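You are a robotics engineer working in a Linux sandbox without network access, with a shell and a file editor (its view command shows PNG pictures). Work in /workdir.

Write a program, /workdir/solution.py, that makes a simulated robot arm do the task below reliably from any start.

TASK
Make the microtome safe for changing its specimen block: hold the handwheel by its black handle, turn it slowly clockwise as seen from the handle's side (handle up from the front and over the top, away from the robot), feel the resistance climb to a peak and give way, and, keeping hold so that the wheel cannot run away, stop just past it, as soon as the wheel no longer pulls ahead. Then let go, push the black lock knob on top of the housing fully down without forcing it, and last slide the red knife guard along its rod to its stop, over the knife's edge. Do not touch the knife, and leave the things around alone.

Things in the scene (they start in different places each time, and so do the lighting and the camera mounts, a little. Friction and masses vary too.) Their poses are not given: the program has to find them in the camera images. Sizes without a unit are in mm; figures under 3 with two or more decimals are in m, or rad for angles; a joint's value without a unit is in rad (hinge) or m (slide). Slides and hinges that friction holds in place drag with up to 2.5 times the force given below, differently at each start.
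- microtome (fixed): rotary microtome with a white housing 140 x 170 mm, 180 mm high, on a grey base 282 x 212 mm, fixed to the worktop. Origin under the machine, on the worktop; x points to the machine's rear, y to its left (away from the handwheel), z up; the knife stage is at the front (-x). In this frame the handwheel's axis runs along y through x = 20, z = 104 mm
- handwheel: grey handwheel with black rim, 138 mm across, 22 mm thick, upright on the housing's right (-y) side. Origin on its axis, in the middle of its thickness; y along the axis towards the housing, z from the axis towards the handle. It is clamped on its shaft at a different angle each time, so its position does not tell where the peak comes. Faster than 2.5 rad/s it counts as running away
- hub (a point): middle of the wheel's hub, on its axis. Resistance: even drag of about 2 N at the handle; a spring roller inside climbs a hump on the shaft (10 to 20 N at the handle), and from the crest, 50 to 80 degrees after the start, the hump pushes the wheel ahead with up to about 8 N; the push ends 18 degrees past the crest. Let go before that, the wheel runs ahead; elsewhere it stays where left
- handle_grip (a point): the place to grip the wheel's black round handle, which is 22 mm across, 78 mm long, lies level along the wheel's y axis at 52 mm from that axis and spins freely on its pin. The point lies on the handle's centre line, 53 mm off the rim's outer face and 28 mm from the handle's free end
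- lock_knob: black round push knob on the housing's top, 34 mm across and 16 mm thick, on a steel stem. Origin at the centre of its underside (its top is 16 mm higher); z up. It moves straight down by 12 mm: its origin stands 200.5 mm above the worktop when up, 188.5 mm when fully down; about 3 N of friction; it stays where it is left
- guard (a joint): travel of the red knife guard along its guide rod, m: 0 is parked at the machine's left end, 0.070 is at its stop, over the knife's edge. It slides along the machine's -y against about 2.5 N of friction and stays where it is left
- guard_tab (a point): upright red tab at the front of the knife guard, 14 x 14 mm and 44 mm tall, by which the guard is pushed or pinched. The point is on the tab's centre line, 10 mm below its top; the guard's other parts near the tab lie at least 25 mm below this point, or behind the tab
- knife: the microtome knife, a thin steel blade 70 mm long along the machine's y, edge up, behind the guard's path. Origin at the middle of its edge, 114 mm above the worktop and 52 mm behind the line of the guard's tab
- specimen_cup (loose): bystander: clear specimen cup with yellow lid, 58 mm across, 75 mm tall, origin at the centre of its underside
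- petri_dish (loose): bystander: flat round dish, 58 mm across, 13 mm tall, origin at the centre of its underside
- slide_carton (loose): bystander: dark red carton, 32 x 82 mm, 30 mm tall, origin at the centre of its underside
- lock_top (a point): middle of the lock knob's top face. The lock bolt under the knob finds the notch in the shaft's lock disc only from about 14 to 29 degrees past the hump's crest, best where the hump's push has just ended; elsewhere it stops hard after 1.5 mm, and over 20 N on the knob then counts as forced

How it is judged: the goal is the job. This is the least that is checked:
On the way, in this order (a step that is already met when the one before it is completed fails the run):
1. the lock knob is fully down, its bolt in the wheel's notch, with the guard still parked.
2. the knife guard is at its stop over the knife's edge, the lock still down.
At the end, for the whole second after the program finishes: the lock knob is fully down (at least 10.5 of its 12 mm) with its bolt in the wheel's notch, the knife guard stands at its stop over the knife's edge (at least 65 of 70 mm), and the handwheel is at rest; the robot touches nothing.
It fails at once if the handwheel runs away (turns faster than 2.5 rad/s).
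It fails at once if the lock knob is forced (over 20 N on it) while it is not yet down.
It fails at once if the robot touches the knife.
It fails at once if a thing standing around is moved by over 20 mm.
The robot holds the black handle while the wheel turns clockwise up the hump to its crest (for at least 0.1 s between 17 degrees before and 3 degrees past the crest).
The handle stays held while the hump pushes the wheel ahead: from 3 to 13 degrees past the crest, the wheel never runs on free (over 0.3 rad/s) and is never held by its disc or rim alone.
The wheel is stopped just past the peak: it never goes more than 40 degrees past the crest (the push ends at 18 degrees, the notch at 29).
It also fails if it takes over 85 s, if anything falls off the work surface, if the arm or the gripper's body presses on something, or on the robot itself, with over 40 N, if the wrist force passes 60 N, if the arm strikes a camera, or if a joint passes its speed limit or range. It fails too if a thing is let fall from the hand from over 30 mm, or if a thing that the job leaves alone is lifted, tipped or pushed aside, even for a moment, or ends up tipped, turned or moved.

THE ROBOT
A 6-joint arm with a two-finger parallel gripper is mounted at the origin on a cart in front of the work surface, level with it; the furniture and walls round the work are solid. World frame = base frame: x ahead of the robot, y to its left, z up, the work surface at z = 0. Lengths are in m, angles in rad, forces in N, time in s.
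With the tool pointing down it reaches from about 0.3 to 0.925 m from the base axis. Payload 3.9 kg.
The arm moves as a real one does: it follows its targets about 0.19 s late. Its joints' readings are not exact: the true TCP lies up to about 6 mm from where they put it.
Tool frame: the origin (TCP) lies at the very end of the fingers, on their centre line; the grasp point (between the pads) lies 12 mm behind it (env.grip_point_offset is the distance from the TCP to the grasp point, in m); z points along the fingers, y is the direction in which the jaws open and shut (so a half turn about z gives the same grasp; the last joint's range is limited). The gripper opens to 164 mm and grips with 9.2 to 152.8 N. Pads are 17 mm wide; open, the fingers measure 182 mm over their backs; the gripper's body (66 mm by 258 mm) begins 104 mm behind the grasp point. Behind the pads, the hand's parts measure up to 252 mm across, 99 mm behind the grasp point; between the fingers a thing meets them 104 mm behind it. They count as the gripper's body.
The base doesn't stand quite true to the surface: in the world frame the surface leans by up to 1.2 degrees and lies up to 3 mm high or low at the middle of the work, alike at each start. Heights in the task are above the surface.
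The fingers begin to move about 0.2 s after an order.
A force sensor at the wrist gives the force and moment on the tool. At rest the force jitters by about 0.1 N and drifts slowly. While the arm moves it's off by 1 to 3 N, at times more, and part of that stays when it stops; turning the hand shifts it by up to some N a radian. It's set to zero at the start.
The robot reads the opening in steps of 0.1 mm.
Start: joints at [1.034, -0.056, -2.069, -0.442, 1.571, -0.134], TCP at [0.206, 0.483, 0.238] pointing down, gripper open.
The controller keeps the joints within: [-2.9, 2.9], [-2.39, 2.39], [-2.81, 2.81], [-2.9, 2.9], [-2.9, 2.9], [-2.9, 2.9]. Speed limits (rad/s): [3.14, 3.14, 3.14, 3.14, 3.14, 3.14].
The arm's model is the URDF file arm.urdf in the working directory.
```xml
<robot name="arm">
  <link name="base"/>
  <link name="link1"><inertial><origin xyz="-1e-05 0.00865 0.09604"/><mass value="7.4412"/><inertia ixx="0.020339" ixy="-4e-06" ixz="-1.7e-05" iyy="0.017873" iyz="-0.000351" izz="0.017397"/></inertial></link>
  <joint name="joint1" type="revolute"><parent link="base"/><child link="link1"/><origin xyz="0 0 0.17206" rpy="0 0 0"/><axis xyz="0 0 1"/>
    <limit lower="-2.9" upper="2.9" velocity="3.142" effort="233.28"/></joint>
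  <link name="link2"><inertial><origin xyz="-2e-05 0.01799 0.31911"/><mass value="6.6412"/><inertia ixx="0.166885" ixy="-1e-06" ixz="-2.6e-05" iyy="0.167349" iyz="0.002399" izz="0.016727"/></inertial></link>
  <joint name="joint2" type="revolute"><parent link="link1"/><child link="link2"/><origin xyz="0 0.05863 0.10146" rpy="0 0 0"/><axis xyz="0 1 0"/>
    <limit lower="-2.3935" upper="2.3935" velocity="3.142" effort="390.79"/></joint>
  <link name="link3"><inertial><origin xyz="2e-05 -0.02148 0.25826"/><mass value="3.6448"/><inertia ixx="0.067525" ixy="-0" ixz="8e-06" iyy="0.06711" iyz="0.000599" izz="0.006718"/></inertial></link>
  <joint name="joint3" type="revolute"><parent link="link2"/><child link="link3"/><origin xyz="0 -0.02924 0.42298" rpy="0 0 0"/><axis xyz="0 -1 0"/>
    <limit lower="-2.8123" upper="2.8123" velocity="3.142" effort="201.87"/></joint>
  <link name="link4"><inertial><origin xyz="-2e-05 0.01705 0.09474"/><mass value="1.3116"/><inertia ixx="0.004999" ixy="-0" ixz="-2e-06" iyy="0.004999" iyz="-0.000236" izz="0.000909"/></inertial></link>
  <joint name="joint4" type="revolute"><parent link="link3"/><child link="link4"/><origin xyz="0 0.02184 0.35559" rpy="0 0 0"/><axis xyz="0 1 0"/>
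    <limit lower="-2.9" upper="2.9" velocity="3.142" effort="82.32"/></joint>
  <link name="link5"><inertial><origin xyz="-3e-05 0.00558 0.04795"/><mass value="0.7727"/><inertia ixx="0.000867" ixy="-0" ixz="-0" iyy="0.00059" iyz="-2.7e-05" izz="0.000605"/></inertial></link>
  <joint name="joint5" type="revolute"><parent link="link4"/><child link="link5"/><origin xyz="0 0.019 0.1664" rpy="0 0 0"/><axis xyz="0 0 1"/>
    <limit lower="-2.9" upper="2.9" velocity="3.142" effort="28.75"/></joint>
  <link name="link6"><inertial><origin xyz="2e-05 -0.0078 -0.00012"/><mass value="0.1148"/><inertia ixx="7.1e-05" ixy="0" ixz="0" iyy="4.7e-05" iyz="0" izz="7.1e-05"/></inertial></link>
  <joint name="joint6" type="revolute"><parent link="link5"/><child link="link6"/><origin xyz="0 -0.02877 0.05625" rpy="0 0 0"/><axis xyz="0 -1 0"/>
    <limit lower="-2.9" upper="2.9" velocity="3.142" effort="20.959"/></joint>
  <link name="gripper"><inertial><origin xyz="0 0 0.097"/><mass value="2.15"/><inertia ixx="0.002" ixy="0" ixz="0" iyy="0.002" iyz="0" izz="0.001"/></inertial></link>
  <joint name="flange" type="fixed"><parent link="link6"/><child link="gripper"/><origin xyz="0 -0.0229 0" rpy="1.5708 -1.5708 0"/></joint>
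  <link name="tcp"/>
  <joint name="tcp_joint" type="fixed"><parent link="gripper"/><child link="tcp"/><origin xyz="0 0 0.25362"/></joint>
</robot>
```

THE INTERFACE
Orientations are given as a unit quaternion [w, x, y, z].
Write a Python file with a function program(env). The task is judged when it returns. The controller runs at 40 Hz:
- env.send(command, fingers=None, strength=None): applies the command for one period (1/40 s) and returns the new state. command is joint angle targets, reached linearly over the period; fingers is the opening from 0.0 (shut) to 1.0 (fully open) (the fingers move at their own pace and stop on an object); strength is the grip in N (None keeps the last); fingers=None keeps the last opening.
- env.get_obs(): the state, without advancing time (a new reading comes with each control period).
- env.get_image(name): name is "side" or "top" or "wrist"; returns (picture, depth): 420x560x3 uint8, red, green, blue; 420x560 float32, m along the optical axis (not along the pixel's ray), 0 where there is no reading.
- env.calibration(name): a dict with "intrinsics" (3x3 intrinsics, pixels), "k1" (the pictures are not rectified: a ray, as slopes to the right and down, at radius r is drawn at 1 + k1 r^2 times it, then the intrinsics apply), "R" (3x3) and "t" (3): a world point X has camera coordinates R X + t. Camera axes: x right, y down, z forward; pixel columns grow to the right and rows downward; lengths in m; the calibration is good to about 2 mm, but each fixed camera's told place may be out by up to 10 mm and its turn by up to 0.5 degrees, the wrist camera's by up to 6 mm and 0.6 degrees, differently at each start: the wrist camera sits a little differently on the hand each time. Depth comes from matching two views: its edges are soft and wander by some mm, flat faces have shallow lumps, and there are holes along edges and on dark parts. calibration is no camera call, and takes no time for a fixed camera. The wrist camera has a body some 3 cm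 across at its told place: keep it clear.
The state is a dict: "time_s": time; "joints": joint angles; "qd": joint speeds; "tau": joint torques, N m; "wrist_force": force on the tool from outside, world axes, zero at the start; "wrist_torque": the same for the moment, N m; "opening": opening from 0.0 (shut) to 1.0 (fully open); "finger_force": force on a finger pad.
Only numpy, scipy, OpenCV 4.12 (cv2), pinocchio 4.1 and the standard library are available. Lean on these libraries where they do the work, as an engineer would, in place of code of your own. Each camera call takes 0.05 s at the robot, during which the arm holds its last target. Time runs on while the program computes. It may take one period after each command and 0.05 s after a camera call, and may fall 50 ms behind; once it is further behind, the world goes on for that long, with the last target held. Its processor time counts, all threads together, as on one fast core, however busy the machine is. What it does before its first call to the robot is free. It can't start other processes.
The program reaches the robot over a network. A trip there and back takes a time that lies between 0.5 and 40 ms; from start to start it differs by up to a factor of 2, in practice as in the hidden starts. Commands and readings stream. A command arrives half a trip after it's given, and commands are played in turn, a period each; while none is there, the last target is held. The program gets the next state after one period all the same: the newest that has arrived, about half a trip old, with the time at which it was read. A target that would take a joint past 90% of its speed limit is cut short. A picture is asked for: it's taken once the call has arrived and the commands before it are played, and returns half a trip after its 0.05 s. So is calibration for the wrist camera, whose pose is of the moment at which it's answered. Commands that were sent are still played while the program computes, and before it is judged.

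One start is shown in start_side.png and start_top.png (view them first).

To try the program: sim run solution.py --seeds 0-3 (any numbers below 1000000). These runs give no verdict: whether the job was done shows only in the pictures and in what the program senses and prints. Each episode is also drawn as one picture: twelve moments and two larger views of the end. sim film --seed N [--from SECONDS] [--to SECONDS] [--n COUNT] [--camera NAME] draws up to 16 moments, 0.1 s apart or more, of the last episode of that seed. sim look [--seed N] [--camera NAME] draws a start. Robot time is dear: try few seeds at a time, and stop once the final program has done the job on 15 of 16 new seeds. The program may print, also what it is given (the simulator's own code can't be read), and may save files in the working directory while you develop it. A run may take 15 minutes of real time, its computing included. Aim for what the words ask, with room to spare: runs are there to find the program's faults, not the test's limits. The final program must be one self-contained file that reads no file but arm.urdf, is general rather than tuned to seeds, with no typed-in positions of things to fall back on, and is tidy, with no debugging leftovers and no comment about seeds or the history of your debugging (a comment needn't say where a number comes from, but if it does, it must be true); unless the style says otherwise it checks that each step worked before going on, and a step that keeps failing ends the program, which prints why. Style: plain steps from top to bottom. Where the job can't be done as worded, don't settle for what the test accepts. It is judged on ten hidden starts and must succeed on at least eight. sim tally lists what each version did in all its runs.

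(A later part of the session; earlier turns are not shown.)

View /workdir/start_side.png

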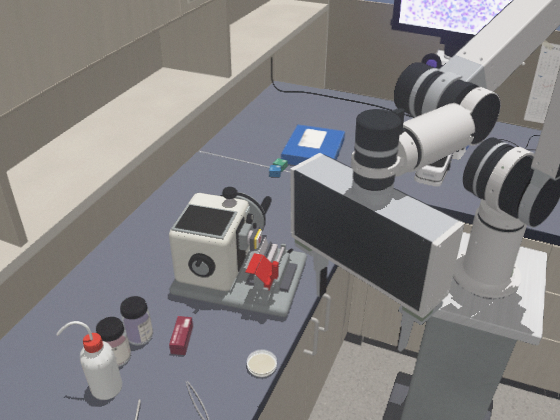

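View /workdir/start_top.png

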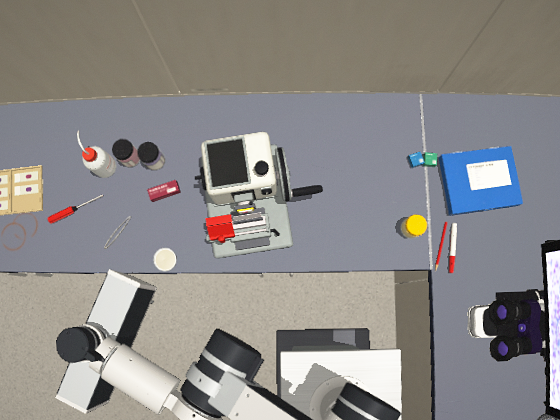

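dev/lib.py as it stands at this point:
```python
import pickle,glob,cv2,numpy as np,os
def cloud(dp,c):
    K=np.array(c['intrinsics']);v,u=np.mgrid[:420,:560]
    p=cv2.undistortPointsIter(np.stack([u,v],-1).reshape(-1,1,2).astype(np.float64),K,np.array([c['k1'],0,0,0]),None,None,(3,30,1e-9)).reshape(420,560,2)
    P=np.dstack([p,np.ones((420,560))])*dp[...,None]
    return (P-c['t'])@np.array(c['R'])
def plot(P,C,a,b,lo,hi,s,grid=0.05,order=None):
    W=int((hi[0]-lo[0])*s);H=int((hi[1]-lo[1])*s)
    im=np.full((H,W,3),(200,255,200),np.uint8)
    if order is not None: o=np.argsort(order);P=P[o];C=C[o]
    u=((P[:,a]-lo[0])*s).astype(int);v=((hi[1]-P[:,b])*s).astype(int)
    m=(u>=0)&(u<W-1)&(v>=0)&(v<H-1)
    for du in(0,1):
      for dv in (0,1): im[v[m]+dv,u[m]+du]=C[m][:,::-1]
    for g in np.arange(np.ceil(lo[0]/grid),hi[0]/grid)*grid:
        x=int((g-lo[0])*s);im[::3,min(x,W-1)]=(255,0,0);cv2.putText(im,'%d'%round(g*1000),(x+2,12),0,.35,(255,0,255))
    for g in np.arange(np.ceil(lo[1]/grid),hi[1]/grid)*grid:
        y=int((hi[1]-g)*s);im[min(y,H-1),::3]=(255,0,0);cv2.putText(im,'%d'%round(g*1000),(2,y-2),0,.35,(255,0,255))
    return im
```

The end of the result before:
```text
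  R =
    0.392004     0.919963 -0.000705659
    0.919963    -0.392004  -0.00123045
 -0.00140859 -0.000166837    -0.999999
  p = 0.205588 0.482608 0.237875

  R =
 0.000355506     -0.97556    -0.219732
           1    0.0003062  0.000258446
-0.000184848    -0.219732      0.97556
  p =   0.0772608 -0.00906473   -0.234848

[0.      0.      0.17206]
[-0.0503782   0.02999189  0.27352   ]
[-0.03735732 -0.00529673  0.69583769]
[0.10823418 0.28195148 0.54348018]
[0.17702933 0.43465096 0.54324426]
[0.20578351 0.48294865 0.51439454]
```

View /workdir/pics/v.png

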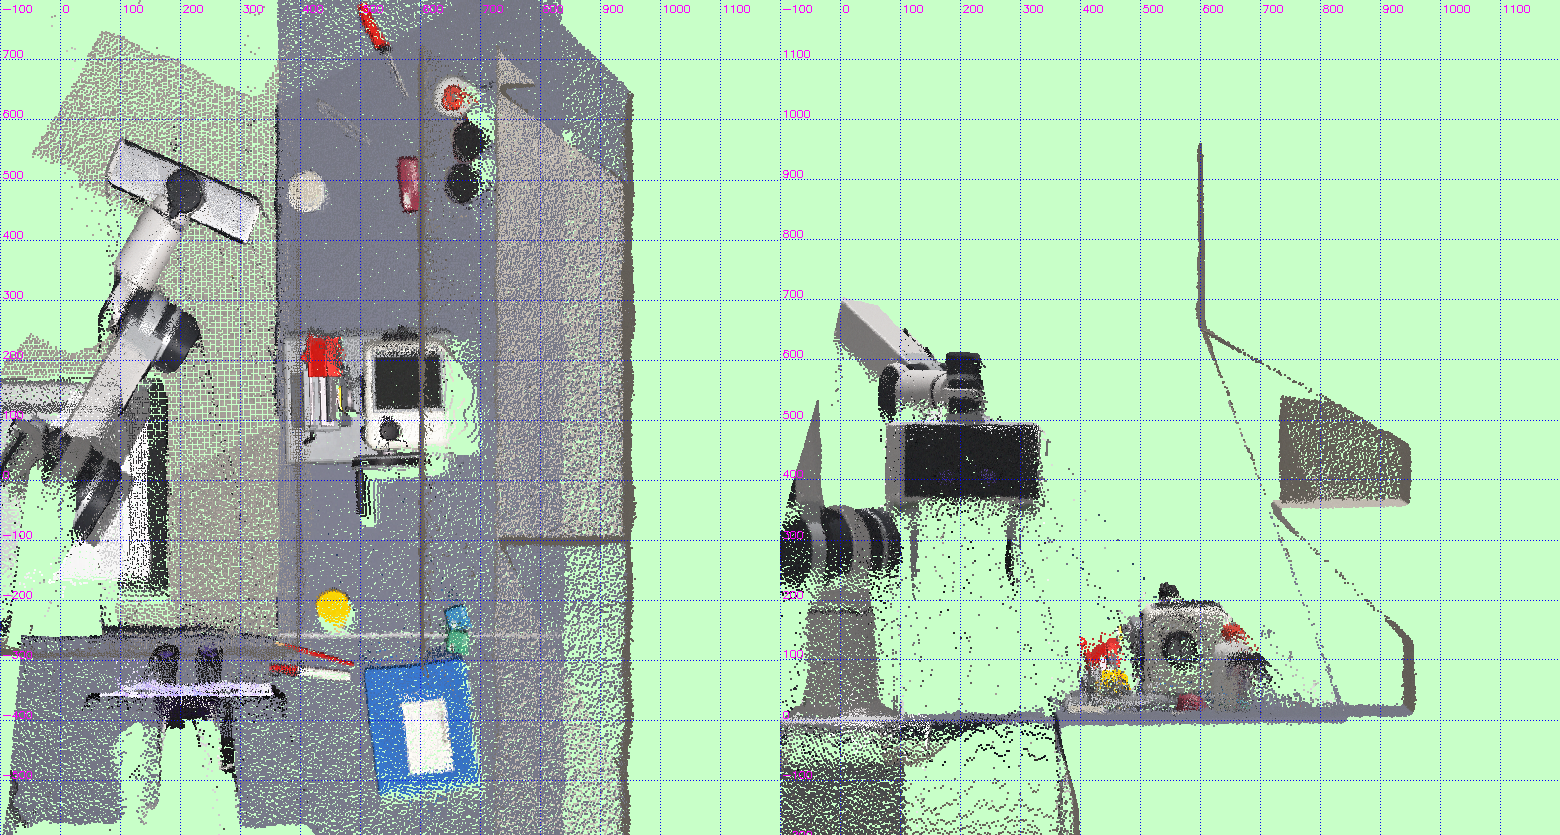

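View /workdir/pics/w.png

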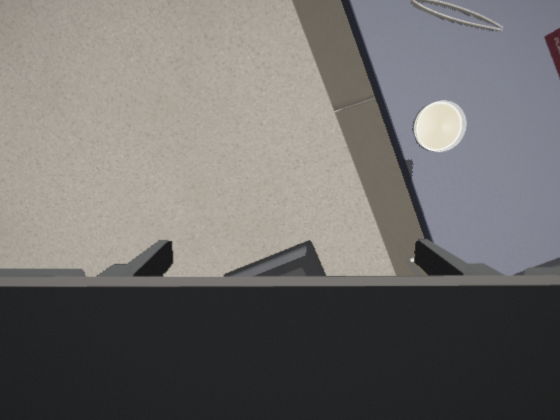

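```bash
cd /workdir; cat > dev/base.py <<'E'
import numpy as np, cv2, pinocchio as pin, pickle, time
from scipy.spatial.transform import Rotation
DT=1/40
MODEL=pin.buildModelFromUrdf('/workdir/arm.urdf');DATA=MODEL.createData();TCP=MODEL.getFrameId('tcp')
def fk(q):
    pin.framesForwardKinematics(MODEL,DATA,q);return DATA.oMf[TCP].copy()
def ik(T,q):
    q=q.copy()
    for _ in range(50):
        e=pin.log6(fk(q).actInv(T)).vector
        if np.linalg.norm(e)<1e-6:break
        J=pin.computeFrameJacobian(MODEL,DATA,q,TCP)
        q+=np.linalg.solve(J.T@J+1e-6*np.eye(6),J.T@e)
    return q
def down(yaw):
    return Rotation.from_euler('xz',[np.pi,yaw]).as_matrix()
class Arm:
    def __init__(s,env):
        s.env=env;s.obs=env.get_obs();s.q=s.obs['joints'].copy();s.T=fk(s.q)
    def step(s,T,**k):
        s.q=ik(T,s.q);s.T=T;s.obs=s.env.send(s.q,**k)
    def wait(s,t,**k):
        for _ in range(int(t/DT)):s.step(s.T,**k)
    def move(s,p,R=None,v=0.25):
        A=s.T;R=A.rotation if R is None else R;w=pin.log3(A.rotation.T@R);p=np.array(p,float)
        n=int(max(np.linalg.norm(p-A.translation)/v,np.linalg.norm(w)/0.9,0.6)/DT)
        for i in range(1,n+1):
            u=i/n;u=u**3*(10-15*u+6*u*u)
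            s.step(pin.SE3(A.rotation@pin.exp3(w*u),A.translation+(p-A.translation)*u))
def cloud(dp,c):
    K=np.array(c['intrinsics']);v,u=np.mgrid[:420,:560]
    p=cv2.undistortPoints(np.stack([u,v],-1).reshape(-1,1,2).astype(np.float64),K,np.array([c['k1'],0,0,0])).reshape(420,560,2)
    P=np.dstack([p,np.ones((420,560))])*dp[...,None]
    return (P-c['t'])@np.array(c['R'])
E
cat dev/base.py - > dev/cap2.py <<'E'
def program(env):
    d={}
    def cap(k,n): d[k]=(env.get_image(n),env.calibration(n),env.get_obs())
    a=Arm(env)
    cap('top','top');cap('side','side');cap('w_open','wrist')
    (im,dp),c,_=d['top'];P=cloud(dp,c)
    m=((P[...,2]>.16)&(P[...,2]<.24)&(dp>0)&(P[...,0]>.35)&(P[...,0]<.72)).astype(np.uint8)
    m=cv2.morphologyEx(cv2.morphologyEx(m,cv2.MORPH_CLOSE,np.ones((3,3))),cv2.MORPH_OPEN,np.ones((15,15)))
    n,l,st,_=cv2.connectedComponentsWithStats(m);k=1+np.argmax(st[1:,4])
    r=cv2.minAreaRect(P[(l==k)&(dp>0)][:,:2].astype(np.float32));print(r)
    x,y=r[0]
    a.wait(.05,fingers=0.)
    a.move([.3,.35,.29],down(.6))
    a.move([x-.115,y-.03,.28],down(0));a.wait(.6);cap('w0','wrist')
    a.move([x-.10,y-.27,.25],down(0));a.wait(.6);cap('w1','wrist')
    a.wait(.05,fingers=0.4)
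    a.move([x-.08,y-.17,.24],down(-np.pi/2));a.wait(.6);cap('w2','wrist');cap('side2','side')
    pickle.dump(d,open('/workdir/data/c2_%d.pkl'%(x*1e5),'wb'))
E
sim run dev/cap2.py --seeds 0-3; ls -t data pics
```

```text
seed 0: ran (8.33 s)
  peaks (forces smoothed over 0.04 s; joint_speed as a share of its limit): {'wrist_N': 3.5, 'joint_speed': 0.59}
  printed:
    ((0.6065937280654907, 0.14353036880493164), (0.16593237221240997, 0.14967459440231323), 83.65098571777344)
seed 1: ran (7.91 s)
  peaks (forces smoothed over 0.04 s; joint_speed as a share of its limit): {'wrist_N': 3.5, 'joint_speed': 0.59}
  printed:
    ((0.5891364216804504, 0.2709735035896301), (0.14055094122886658, 0.16887259483337402), 6.419261932373047)
seed 2: ran (8.23 s)
  peaks (forces smoothed over 0.04 s; joint_speed as a share of its limit): {'wrist_N': 3.5, 'joint_speed': 0.6}
  printed:
    ((0.5862511396408081, 0.15199297666549683), (0.16836901009082794, 0.15730053186416626), 83.42807006835938)
seed 3: ran (8.25 s)
  peaks (forces smoothed over 0.04 s; joint_speed as a share of its limit): {'wrist_N': 3.5, 'joint_speed': 0.6}
  printed:
    ((0.5733872056007385, 0.13814818859100342), (0.16657811403274536, 0.1466492861509323), 89.07401275634766)
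seed 0 drawn, picture: /workdir/pics/film_8_0.png
seed 1 drawn, picture: /workdir/pics/film_8_1.png
seed 2 drawn, picture: /workdir/pics/film_8_2.png
seed 3 drawn, picture: /workdir/pics/film_8_3.png
4 run
pics:
film_8_3.png
film_8_2.png
film_8_1.png
film_8_0.png
w.png
v.png
look_1.png

data:
c2_58625.pkl
c2_58913.pkl
c2_57338.pkl
c2_60659.pkl
cap_50558.pkl
cap_78528.pkl
cap_19544.pkl
cap_86256.pkl
```

```bash
cd /workdir; cat > dev/v3.py <<'E'
from lib import *
rows=[]
for f in ['c2_60659','c2_58625']:
    d=pickle.load(open('data/'+f+'.pkl','rb'))
    rows.append(np.hstack([d[k][0][0][...,::-1] for k in('w0','w1','w2')]))
    r=[]
    for k in('w0','w1','w2'):
        dp=d[k][0][1];D=cv2.applyColorMap(np.clip((.56-dp)/0.36*255,0,255).astype(np.uint8),cv2.COLORMAP_JET); D[dp==0]=0;r.append(D)
    rows.append(np.hstack(r))
cv2.imwrite('pics/v.png',np.vstack([r[:300] for r in rows]))
E
python dev/v3.py
```

View /workdir/pics/v.png

View /workdir/pics/film_8_0.png

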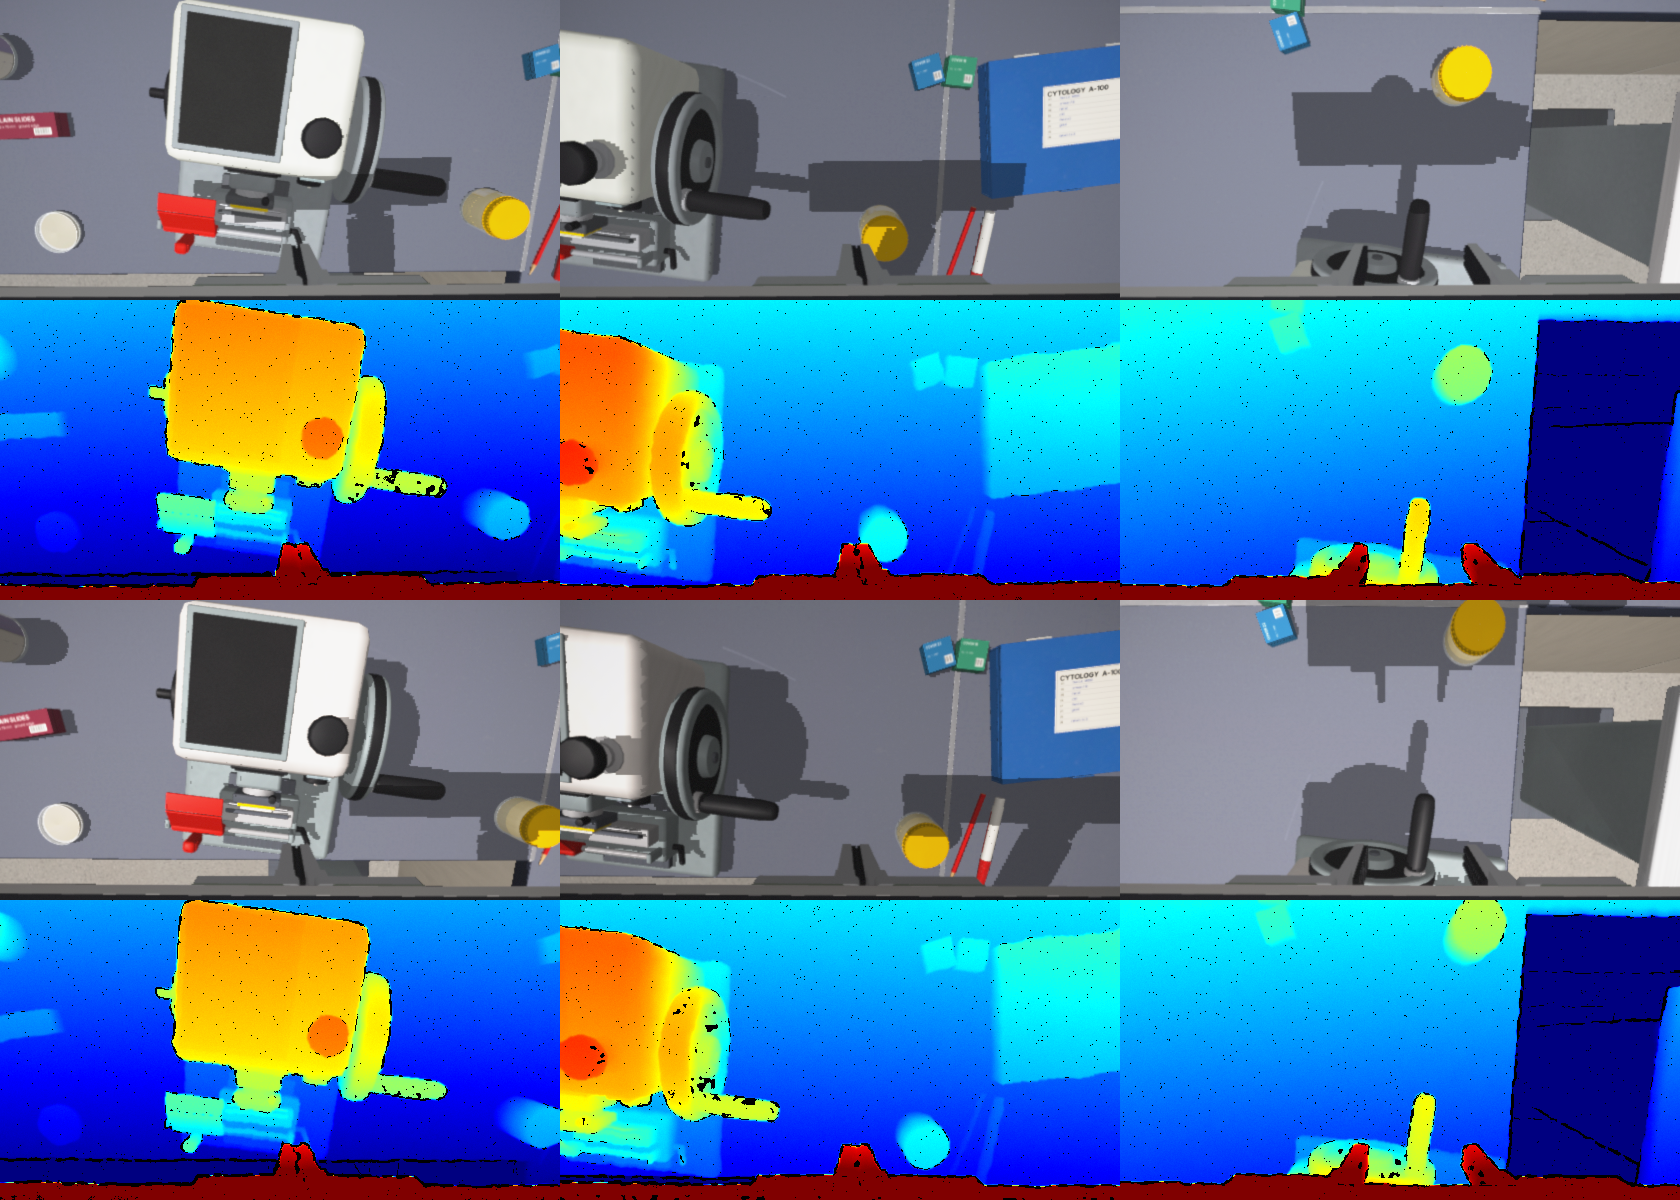

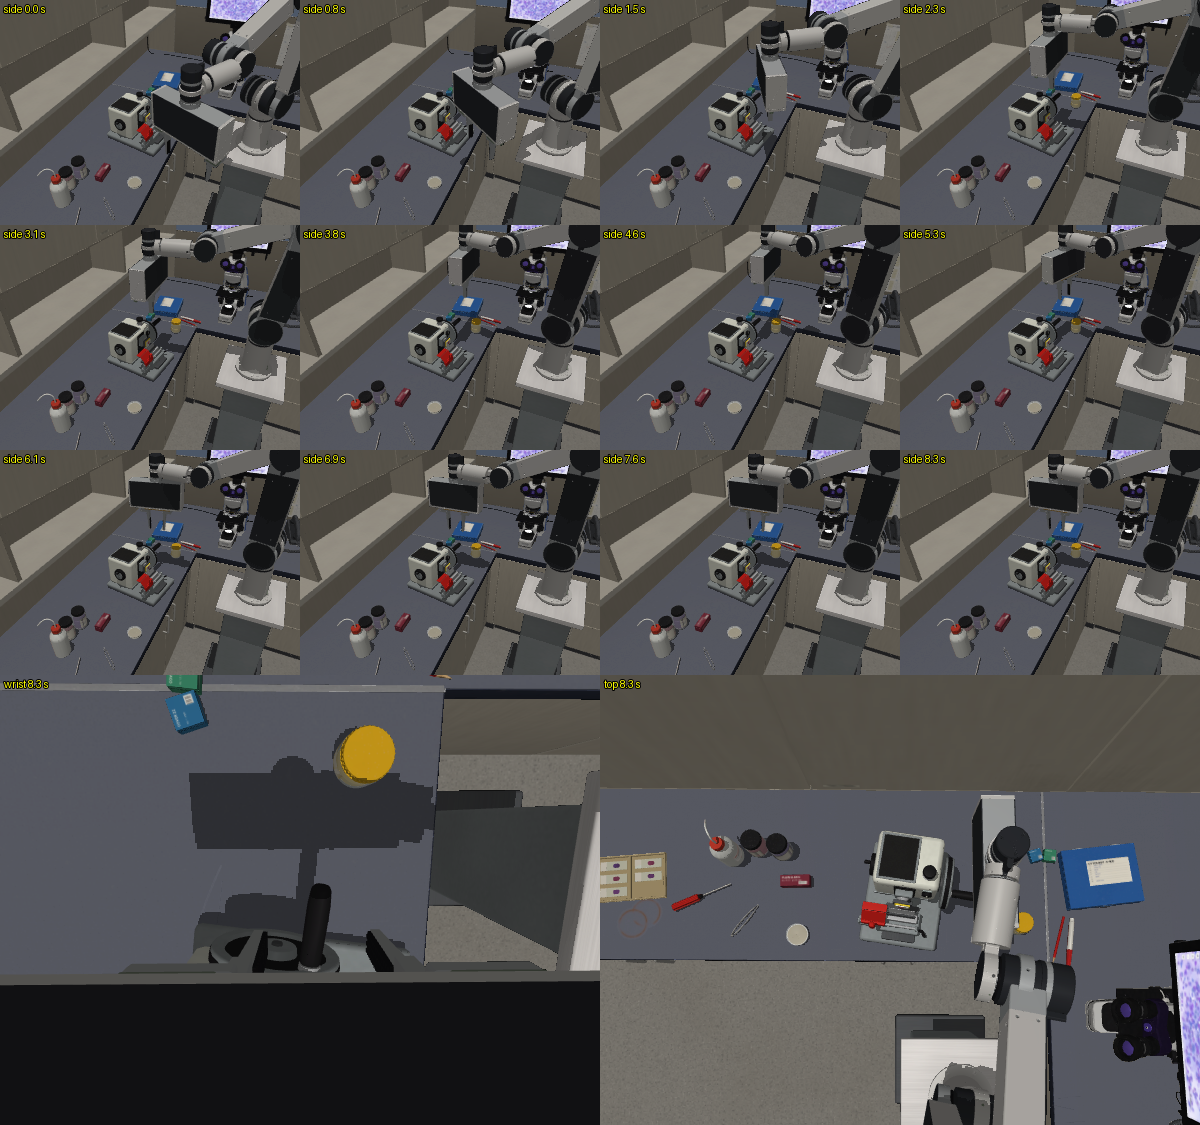

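```bash
cd /workdir; cat > dev/v4.py <<'E'
from lib import *
import base
np.set_printoptions(precision=4,suppress=True)
def plane(P):
    m=np.abs(P[:,2])<.025
    for t in(.01,.005,.003,.003):
        A=np.c_[P[:,:2],np.ones(len(P))];c=np.linalg.lstsq(A[m],P[m,2],rcond=None)[0];m=abs(A@c-P[:,2])<t
    return c
fing=[]
for f in ['c2_60659','c2_58913','c2_58625','c2_57338']:
    d=pickle.load(open('data/'+f+'.pkl','rb'));cl={}
    for k in('top','side','w0','w1','w2'):
        (im,dp),c,o=d[k];P=cloud(dp,c)
        g=cv2.dilate(dp,np.ones((3,3)))-cv2.erode(dp,np.ones((3,3)))
        ok=(dp>0)&(g<.012);pl=plane(P[ok&(P[...,0]>.38)]);print(f,k,np.degrees(pl[:2]),pl@[.55,.1,1]);cl[k]=P[ok],im[ok],pl
        if k=='w0':
            T=base.fk(o['joints']);Q=(P[dp>0]-T.translation)@T.rotation;C=im[dp>0];m=Q[:,2]<.03
            fing.append(np.vstack([plot(Q[m],C[m],1,2,(-.04,-.12),(.04,.02),3500,.01),plot(Q[m],C[m],0,2,(-.04,-.12),(.04,.02),3500,.01)]))
    P,C,pl=cl['w0'];h=P[:,2]-np.c_[P[:,:2],np.ones(len(P))]@pl
    r=cv2.minAreaRect(P[(h>.176)&(h<.19)][:,:2].astype(np.float32));print(r)
    yaw=np.radians((r[2]+45)%90-45);n=np.array([-pl[0],-pl[1],1]);n/=np.linalg.norm(n)
    ex=np.array([np.cos(yaw),np.sin(yaw),0]);ex-=n*(n@ex);R=np.c_[ex,np.cross(n,ex),n];o=np.array([*r[0],pl@[*r[0],1]])
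    if f=='c2_58625':
        Q=(np.vstack([cl[k][0] for k in('w0','w1')])-o)@R;C=np.vstack([cl[k][1] for k in('w0','w1')])
        m=(Q[:,2]<.23)&(Q[:,2]>.005);Q=Q[m];C=C[m]
        a=plot(Q,C,0,1,(-.24,-.24),(.1,.13),2200,.02,Q[:,2])
        m=(Q[:,1]>-.22)&(Q[:,1]<.13)
        b=plot(Q[m],C[m],0,2,(-.24,0),(.1,.23),2200,.02,-Q[m,1])
        e=plot(Q[m],C[m],1,2,(-.22,0),(.12,.23),2200,.02,-Q[m,0])
        im=np.zeros((1020,1500,3),np.uint8);im[:a.shape[0],:a.shape[1]]=a;im[:b.shape[0],750:750+b.shape[1]]=b;im[510:510+e.shape[0],750:750+e.shape[1]]=e
        cv2.imwrite('pics/v.png',im)
cv2.imwrite('pics/w.png',np.hstack(fing))
E
python dev/v4.py
```

View /workdir/pics/v.png

View /workdir/pics/w.png

```text
c2_60659 top [0.6978 0.399 ] 0.001077069963536347
c2_60659 side [0.5617 0.5399] -0.014410647675913548
c2_60659 w0 [1.2592 0.4803] 0.006999116348560126
c2_60659 w1 [1.0598 0.2872] 0.00659585510965717
c2_60659 w2 [ 1.6865 -0.0535] 0.005983441132769185
((0.60345059633255, 0.13792714476585388), (0.1612786501646042, 0.1317158192396164), 81.4224624633789)
c2_58913 top [0.7444 0.7086] -0.0032955896433815857
c2_58913 side [0.6851 0.1392] -0.004404557564448952
c2_58913 w0 [1.2756 0.2703] 0.005175829772369152
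c2_58913 w1 [1.1276 0.0199] 0.004265654750284608
c2_58913 w2 [1.438  0.0918] 0.0047840373957484545
((0.5986918210983276, 0.2601917088031769), (0.13226380944252014, 0.1620764285326004), 7.845064163208008)
c2_58625 top [0.9921 0.5426] 0.007588888775413649
c2_58625 side [1.1857 0.6201] -0.010751060286017959
c2_58625 w0 [ 1.3937 -0.2482] 0.004465644156364556
c2_58625 w1 [ 1.1897 -0.4538] 0.000912704608483389
c2_58625 w2 [ 0.9551 -0.1889] 0.0024857089150550626
((0.5844418406486511, 0.1416379064321518), (0.16107888519763947, 0.13250114023685455), 82.37599182128906)
c2_57338 top [ 0.6137 -0.0089] 0.004744446825961861
c2_57338 side [ 0.9495 -0.0998] 0.010013712946500273
c2_57338 w0 [1.2075 0.2661] 0.007445770250286675
c2_57338 w1 [0.9902 0.0519] 0.005964824827186644
c2_57338 w2 [ 1.4578 -0.0254] 0.006590158784955819
((0.5800598859786987, 0.14224998652935028), (0.13234786689281464, 0.1614086925983429), 1.2996950149536133)
```

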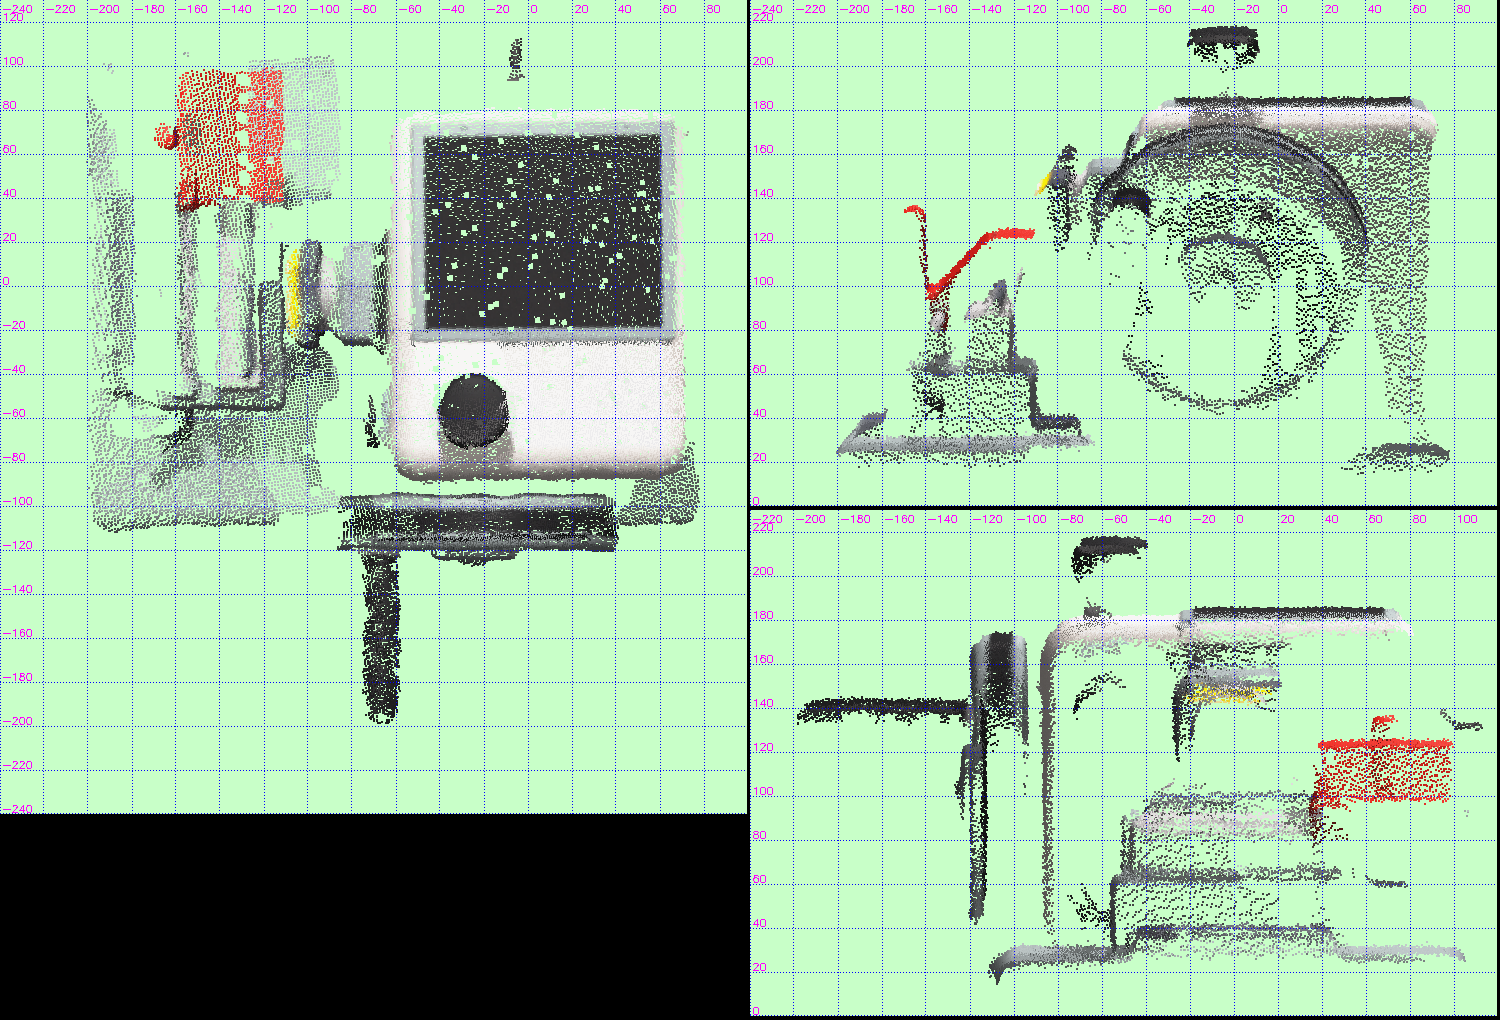

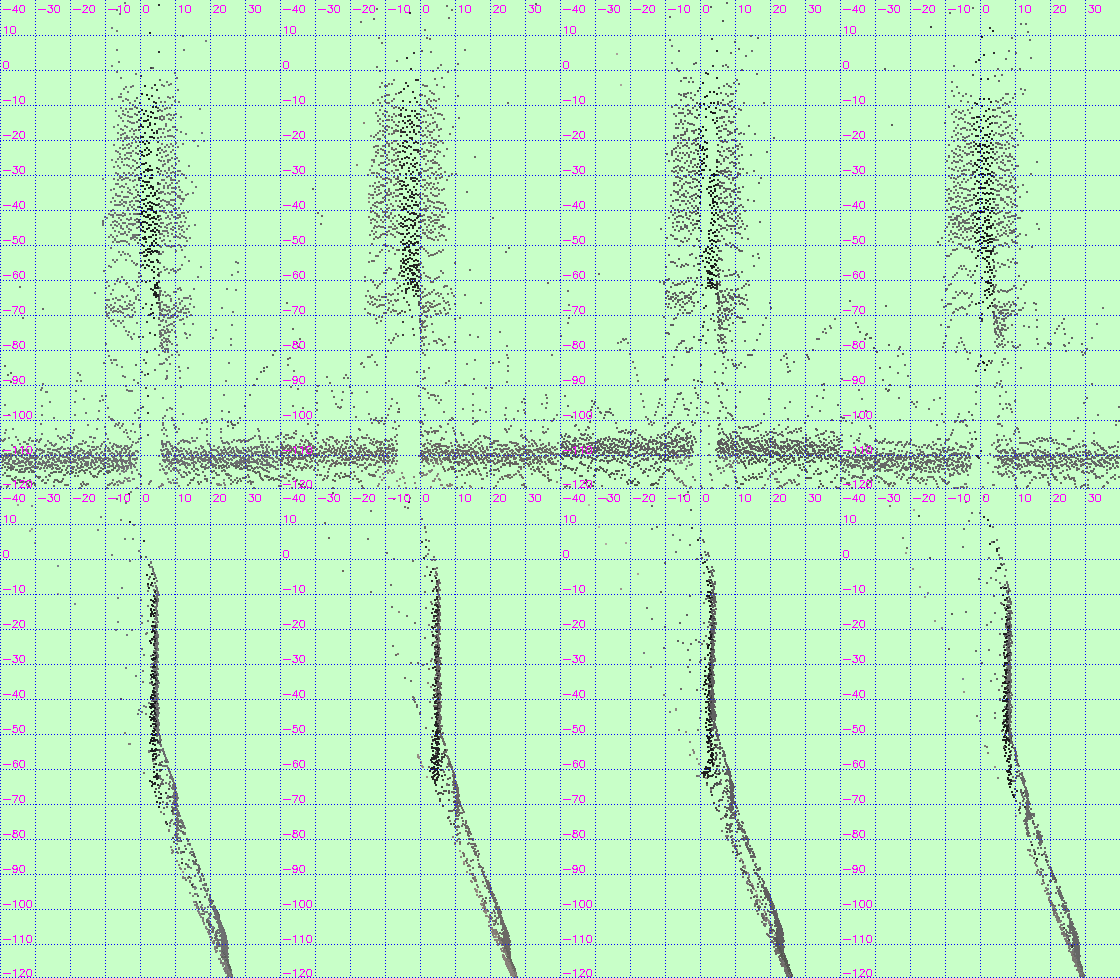

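```bash
cd /workdir; cat > dev/head.py <<'E'
"""Make the microtome safe: turn the handwheel just past its hump, lock it, cover the knife."""
import cv2
import numpy as np
import pinocchio as pin
from scipy.optimize import least_squares
from scipy.spatial.transform import Rotation

cv2.setNumThreads(1)

# Robot (m, rad, s, N throughout)
DT = 1 / 40
SETTLE = 0.5                # the arm follows late; it is at rest this long after a move
MAX_OPENING = 0.164
PAD_WIDTH = 0.017
BODY_HALF_LENGTH = 0.129
MODEL = pin.buildModelFromUrdf("arm.urdf")
DATA = MODEL.createData()
TCP = MODEL.getFrameId("tcp")

# Microtome; heights are above the worktop
HOUSING_SIZE = (0.140, 0.170)
HOUSING_HEIGHT = 0.180
AXIS_HEIGHT = 0.104
WHEEL_RADIUS = 0.069
CRANK_RADIUS = 0.052
HANDLE_RADIUS = 0.011
GRIP_OFF_RIM = 0.053
KNOB_TOP_UP = 0.2165
KNOB_TRAVEL = 0.012
GUARD_TRAVEL = 0.070
TAB_WIDTH = 0.014


class Failure(Exception):
    """A step did not work."""


def require(condition, why):
    if not condition:
        raise Failure(why)


# ---------------------------------------------------------------- seeing

def forward(q):
    pin.framesForwardKinematics(MODEL, DATA, q)
    return DATA.oMf[TCP].copy()


def transform(pose, points):
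    return points @ pose.rotation.T + pose.translation


def point_cloud(env, camera):
    """World points and their colours, without the smeared points along depth edges."""
    picture, depth = env.get_image(camera)
    cal = env.calibration(camera)
    jump = cv2.morphologyEx(depth, cv2.MORPH_GRADIENT, np.ones((3, 3), np.uint8))
    rows, cols = np.nonzero((depth > 0) & (jump < 0.008 + 0.015 * depth))
    pixels = np.column_stack([cols, rows]).astype(float)[:, None]
    slopes = cv2.undistortPoints(pixels, np.asarray(cal["intrinsics"]), np.array([cal["k1"], 0, 0, 0]))
    points = np.column_stack([slopes[:, 0], np.ones(len(rows))]) * depth[rows, cols, None]
    return (points - cal["t"]) @ np.asarray(cal["R"]), picture[rows, cols].astype(float)


def between(values, low, high):
    return (values > low) & (values < high)


def largest_patch(points, cell, narrowest):
    """The points of the largest patch seen from above, less its parts that are too narrow."""
    require(len(points) > 20, "nothing is seen at the expected height")
    margin = int(narrowest / cell) | 1
    cells = ((points[:, :2] - points[:, :2].min(axis=0)) / cell).astype(int) + margin + 2
    grid = np.zeros(cells.max(axis=0) + margin + 3, np.uint8)
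    grid[tuple(cells.T)] = 1
    grid = cv2.morphologyEx(grid, cv2.MORPH_CLOSE, np.ones((3, 3), np.uint8))
    grid = cv2.morphologyEx(grid, cv2.MORPH_OPEN, cv2.getStructuringElement(cv2.MORPH_ELLIPSE, (margin, margin)))
    count, labels, stats, _ = cv2.connectedComponentsWithStats(grid)
    require(count > 1, "nothing of the expected size is seen")
    return points[labels[tuple(cells.T)] == 1 + np.argmax(stats[1:, cv2.CC_STAT_AREA])]


def find_housing(points):
    """Centre (x, y) and yaw of the housing's top, in points whose z is the height."""
    top = largest_patch(points[between(points[:, 2], HOUSING_HEIGHT - 0.02, KNOB_TOP_UP + 0.02)], 0.004, 0.06)
    centre, size, _ = cv2.minAreaRect(top[:, :2].astype(np.float32))
    print(size)
    return np.array(centre)
E
cat > dev/t1.py <<'E'
from lib import *
from head import *
np.set_printoptions(precision=4,suppress=True)
class Env:
    def __init__(s,d):s.d=d
    def get_image(s,n):return s.d[n][0]
    def calibration(s,n):return s.d[n][1]
ims=[]
for f in ['c2_60659','c2_58913','c2_58625','c2_57338']:
    d=pickle.load(open('data/'+f+'.pkl','rb'));e=Env(d)
    P,C=point_cloud(e,'top');c=find_housing(P);print(c)
    for n in('top','side'):
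        P,C=point_cloud(e,n);m=between(P[:,2],.26,.45)&(P[:,0]>c[0])&between(P[:,1]-c[1],-.35,.15)
        x=np.percentile(P[m,0],2);print(n,m.sum(),x,np.percentile(P[m&(P[:,0]<x+.02),2],[1,5,50,99]))
        m=between(P[:,1]-c[1],-.35,.15)
        ims.append(plot(P[m],C[m],0,2,(.6,.2),(.85,.45),1500,.05))
    for k in('w0','w1'):
        P,C=point_cloud(e,k);Q=transform(forward(d[k][2]['joints']).inverse(),P)
        m=between(Q[:,2],-.04,-.012)&(abs(Q[:,1])<.03)&(abs(Q[:,0])<.03)
        print(m.sum(),np.median(Q[m,0]),np.percentile(Q[m,1],[3,97]),Q[m,1].mean())
        m=between(Q[:,2],-.2,-.13)&(abs(Q[:,1])<.1); print(' body',m.sum(),np.median(Q[m,0]) if m.any() else 0)
cv2.imwrite('pics/v.png',np.vstack([np.hstack(ims[::2]),np.hstack(ims[1::2])]))
E
python dev/t1.py
```

View /workdir/pics/v.png

```text
(0.16028131544589996, 0.14597675204277039)
[0.601  0.1435]
Traceback (most recent call last):
  File "/workdir/dev/t1.py", line 14, in <module>
    x=np.percentile(P[m,0],2);print(n,m.sum(),x,np.percentile(P[m&(P[:,0]<x+.02),2],[1,5,50,99]))
IndexError: index -1 is out of bounds for axis 0 with size 0
```

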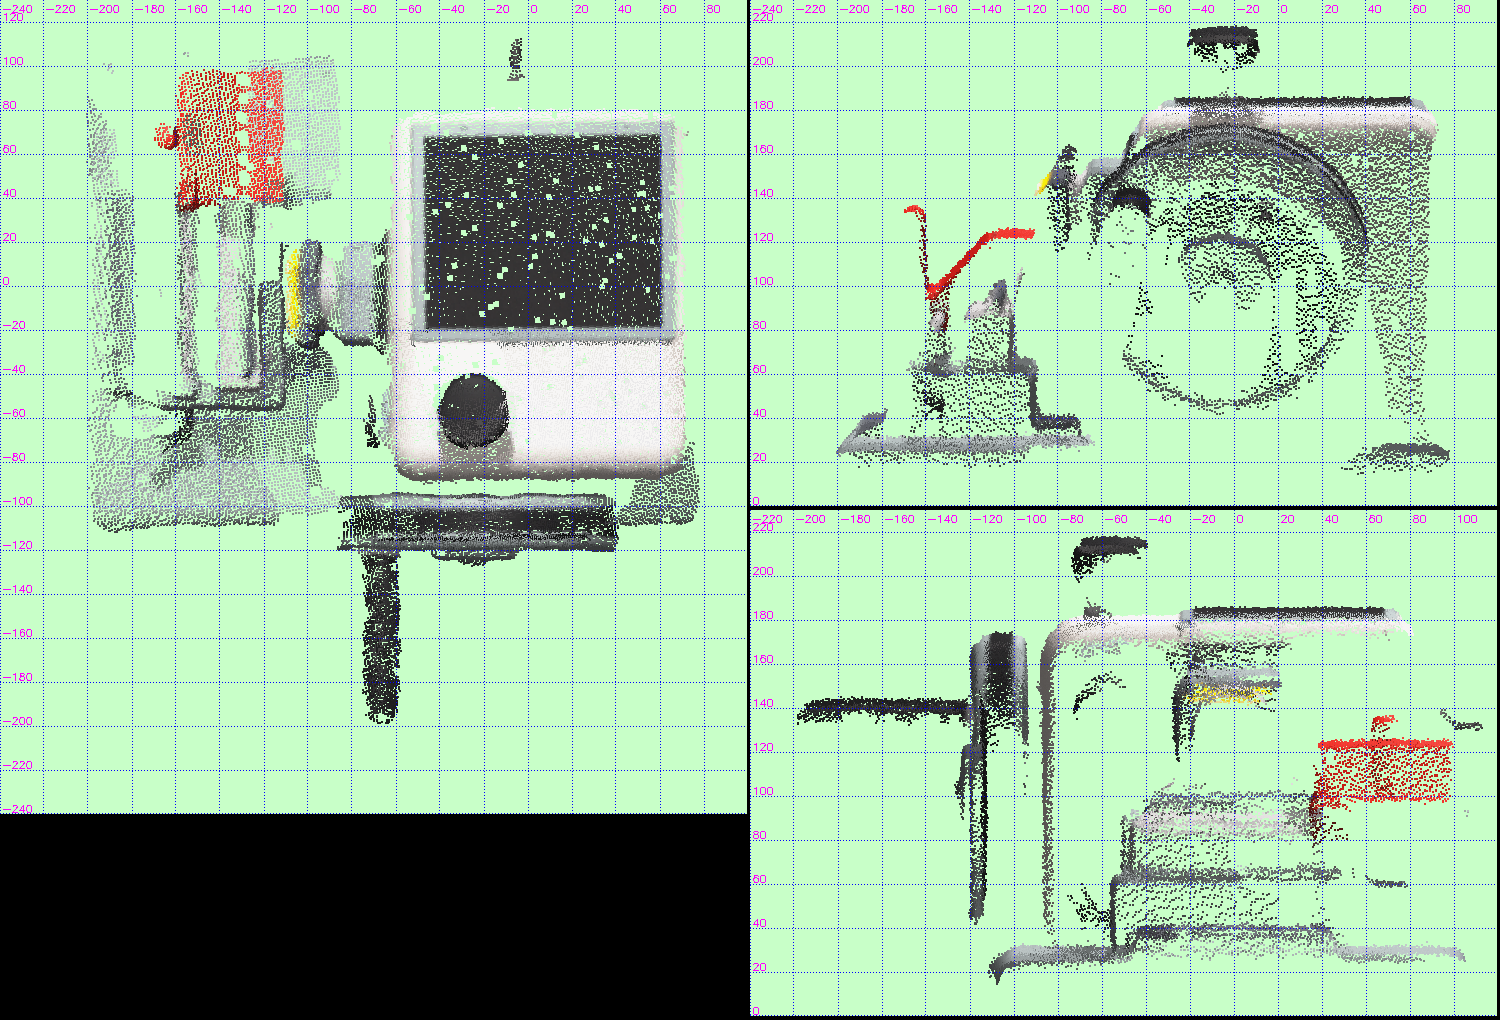

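```bash
cd /workdir; sed -i "s/for n in('top','side')/for n in('side',)/; s/np.vstack(\[np.hstack(ims\[::2\]),np.hstack(ims\[1::2\])\])/np.hstack(ims)/" dev/t1.py; python dev/t1.py
```

View /workdir/pics/v.png

```text
(0.16028131544589996, 0.14597675204277039)
[0.601  0.1435]
side 12930 0.726320058573502 [0.3211 0.323  0.3324 0.4358]
354 0.004452294372774335 [-0.0062  0.0102] 0.0017204819660615988
 body 70405 0.029418550533673316
319 0.004588489326740719 [-0.0065  0.0103] 0.0018326543927506716
 body 59376 0.029414364274537252
(0.13714811205863953, 0.16587920486927032)
[0.5834 0.271 ]
side 13795 0.7286251348574988 [0.3322 0.3354 0.3444 0.3493]
426 0.005021238158947394 [-0.0124  0.0049] -0.0037812267649863012
 body 71410 0.030211717393955395
435 0.0050336262063730985 [-0.0126  0.005 ] -0.003713222057967707
 body 68054 0.030213946919248502
(0.1607648730278015, 0.14147743582725525)
[0.5828 0.1547]
side 12256 0.7421070708806597 [0.3301 0.333  0.3419 0.4418]
336 0.003434066013206727 [-0.0066  0.0102] 0.0017273462086034883
 body 54789 0.028145288866465057
365 0.003447301684314341 [-0.0064  0.0103] 0.001887102150417141
 body 52440 0.02814624281942163
(0.13991135358810425, 0.1651737093925476)
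[0.5681 0.1392]
side 11605 0.7262613501868865 [0.3469 0.35   0.3597 0.4405]
368 0.008125399690263713 [-0.0077  0.0085] 0.0003548227482405066
 body 71977 0.03292973675770272
302 0.008224356620121165 [-0.0077  0.0087] 0.000460019879123725
 body 57060 0.032906126833586735
```

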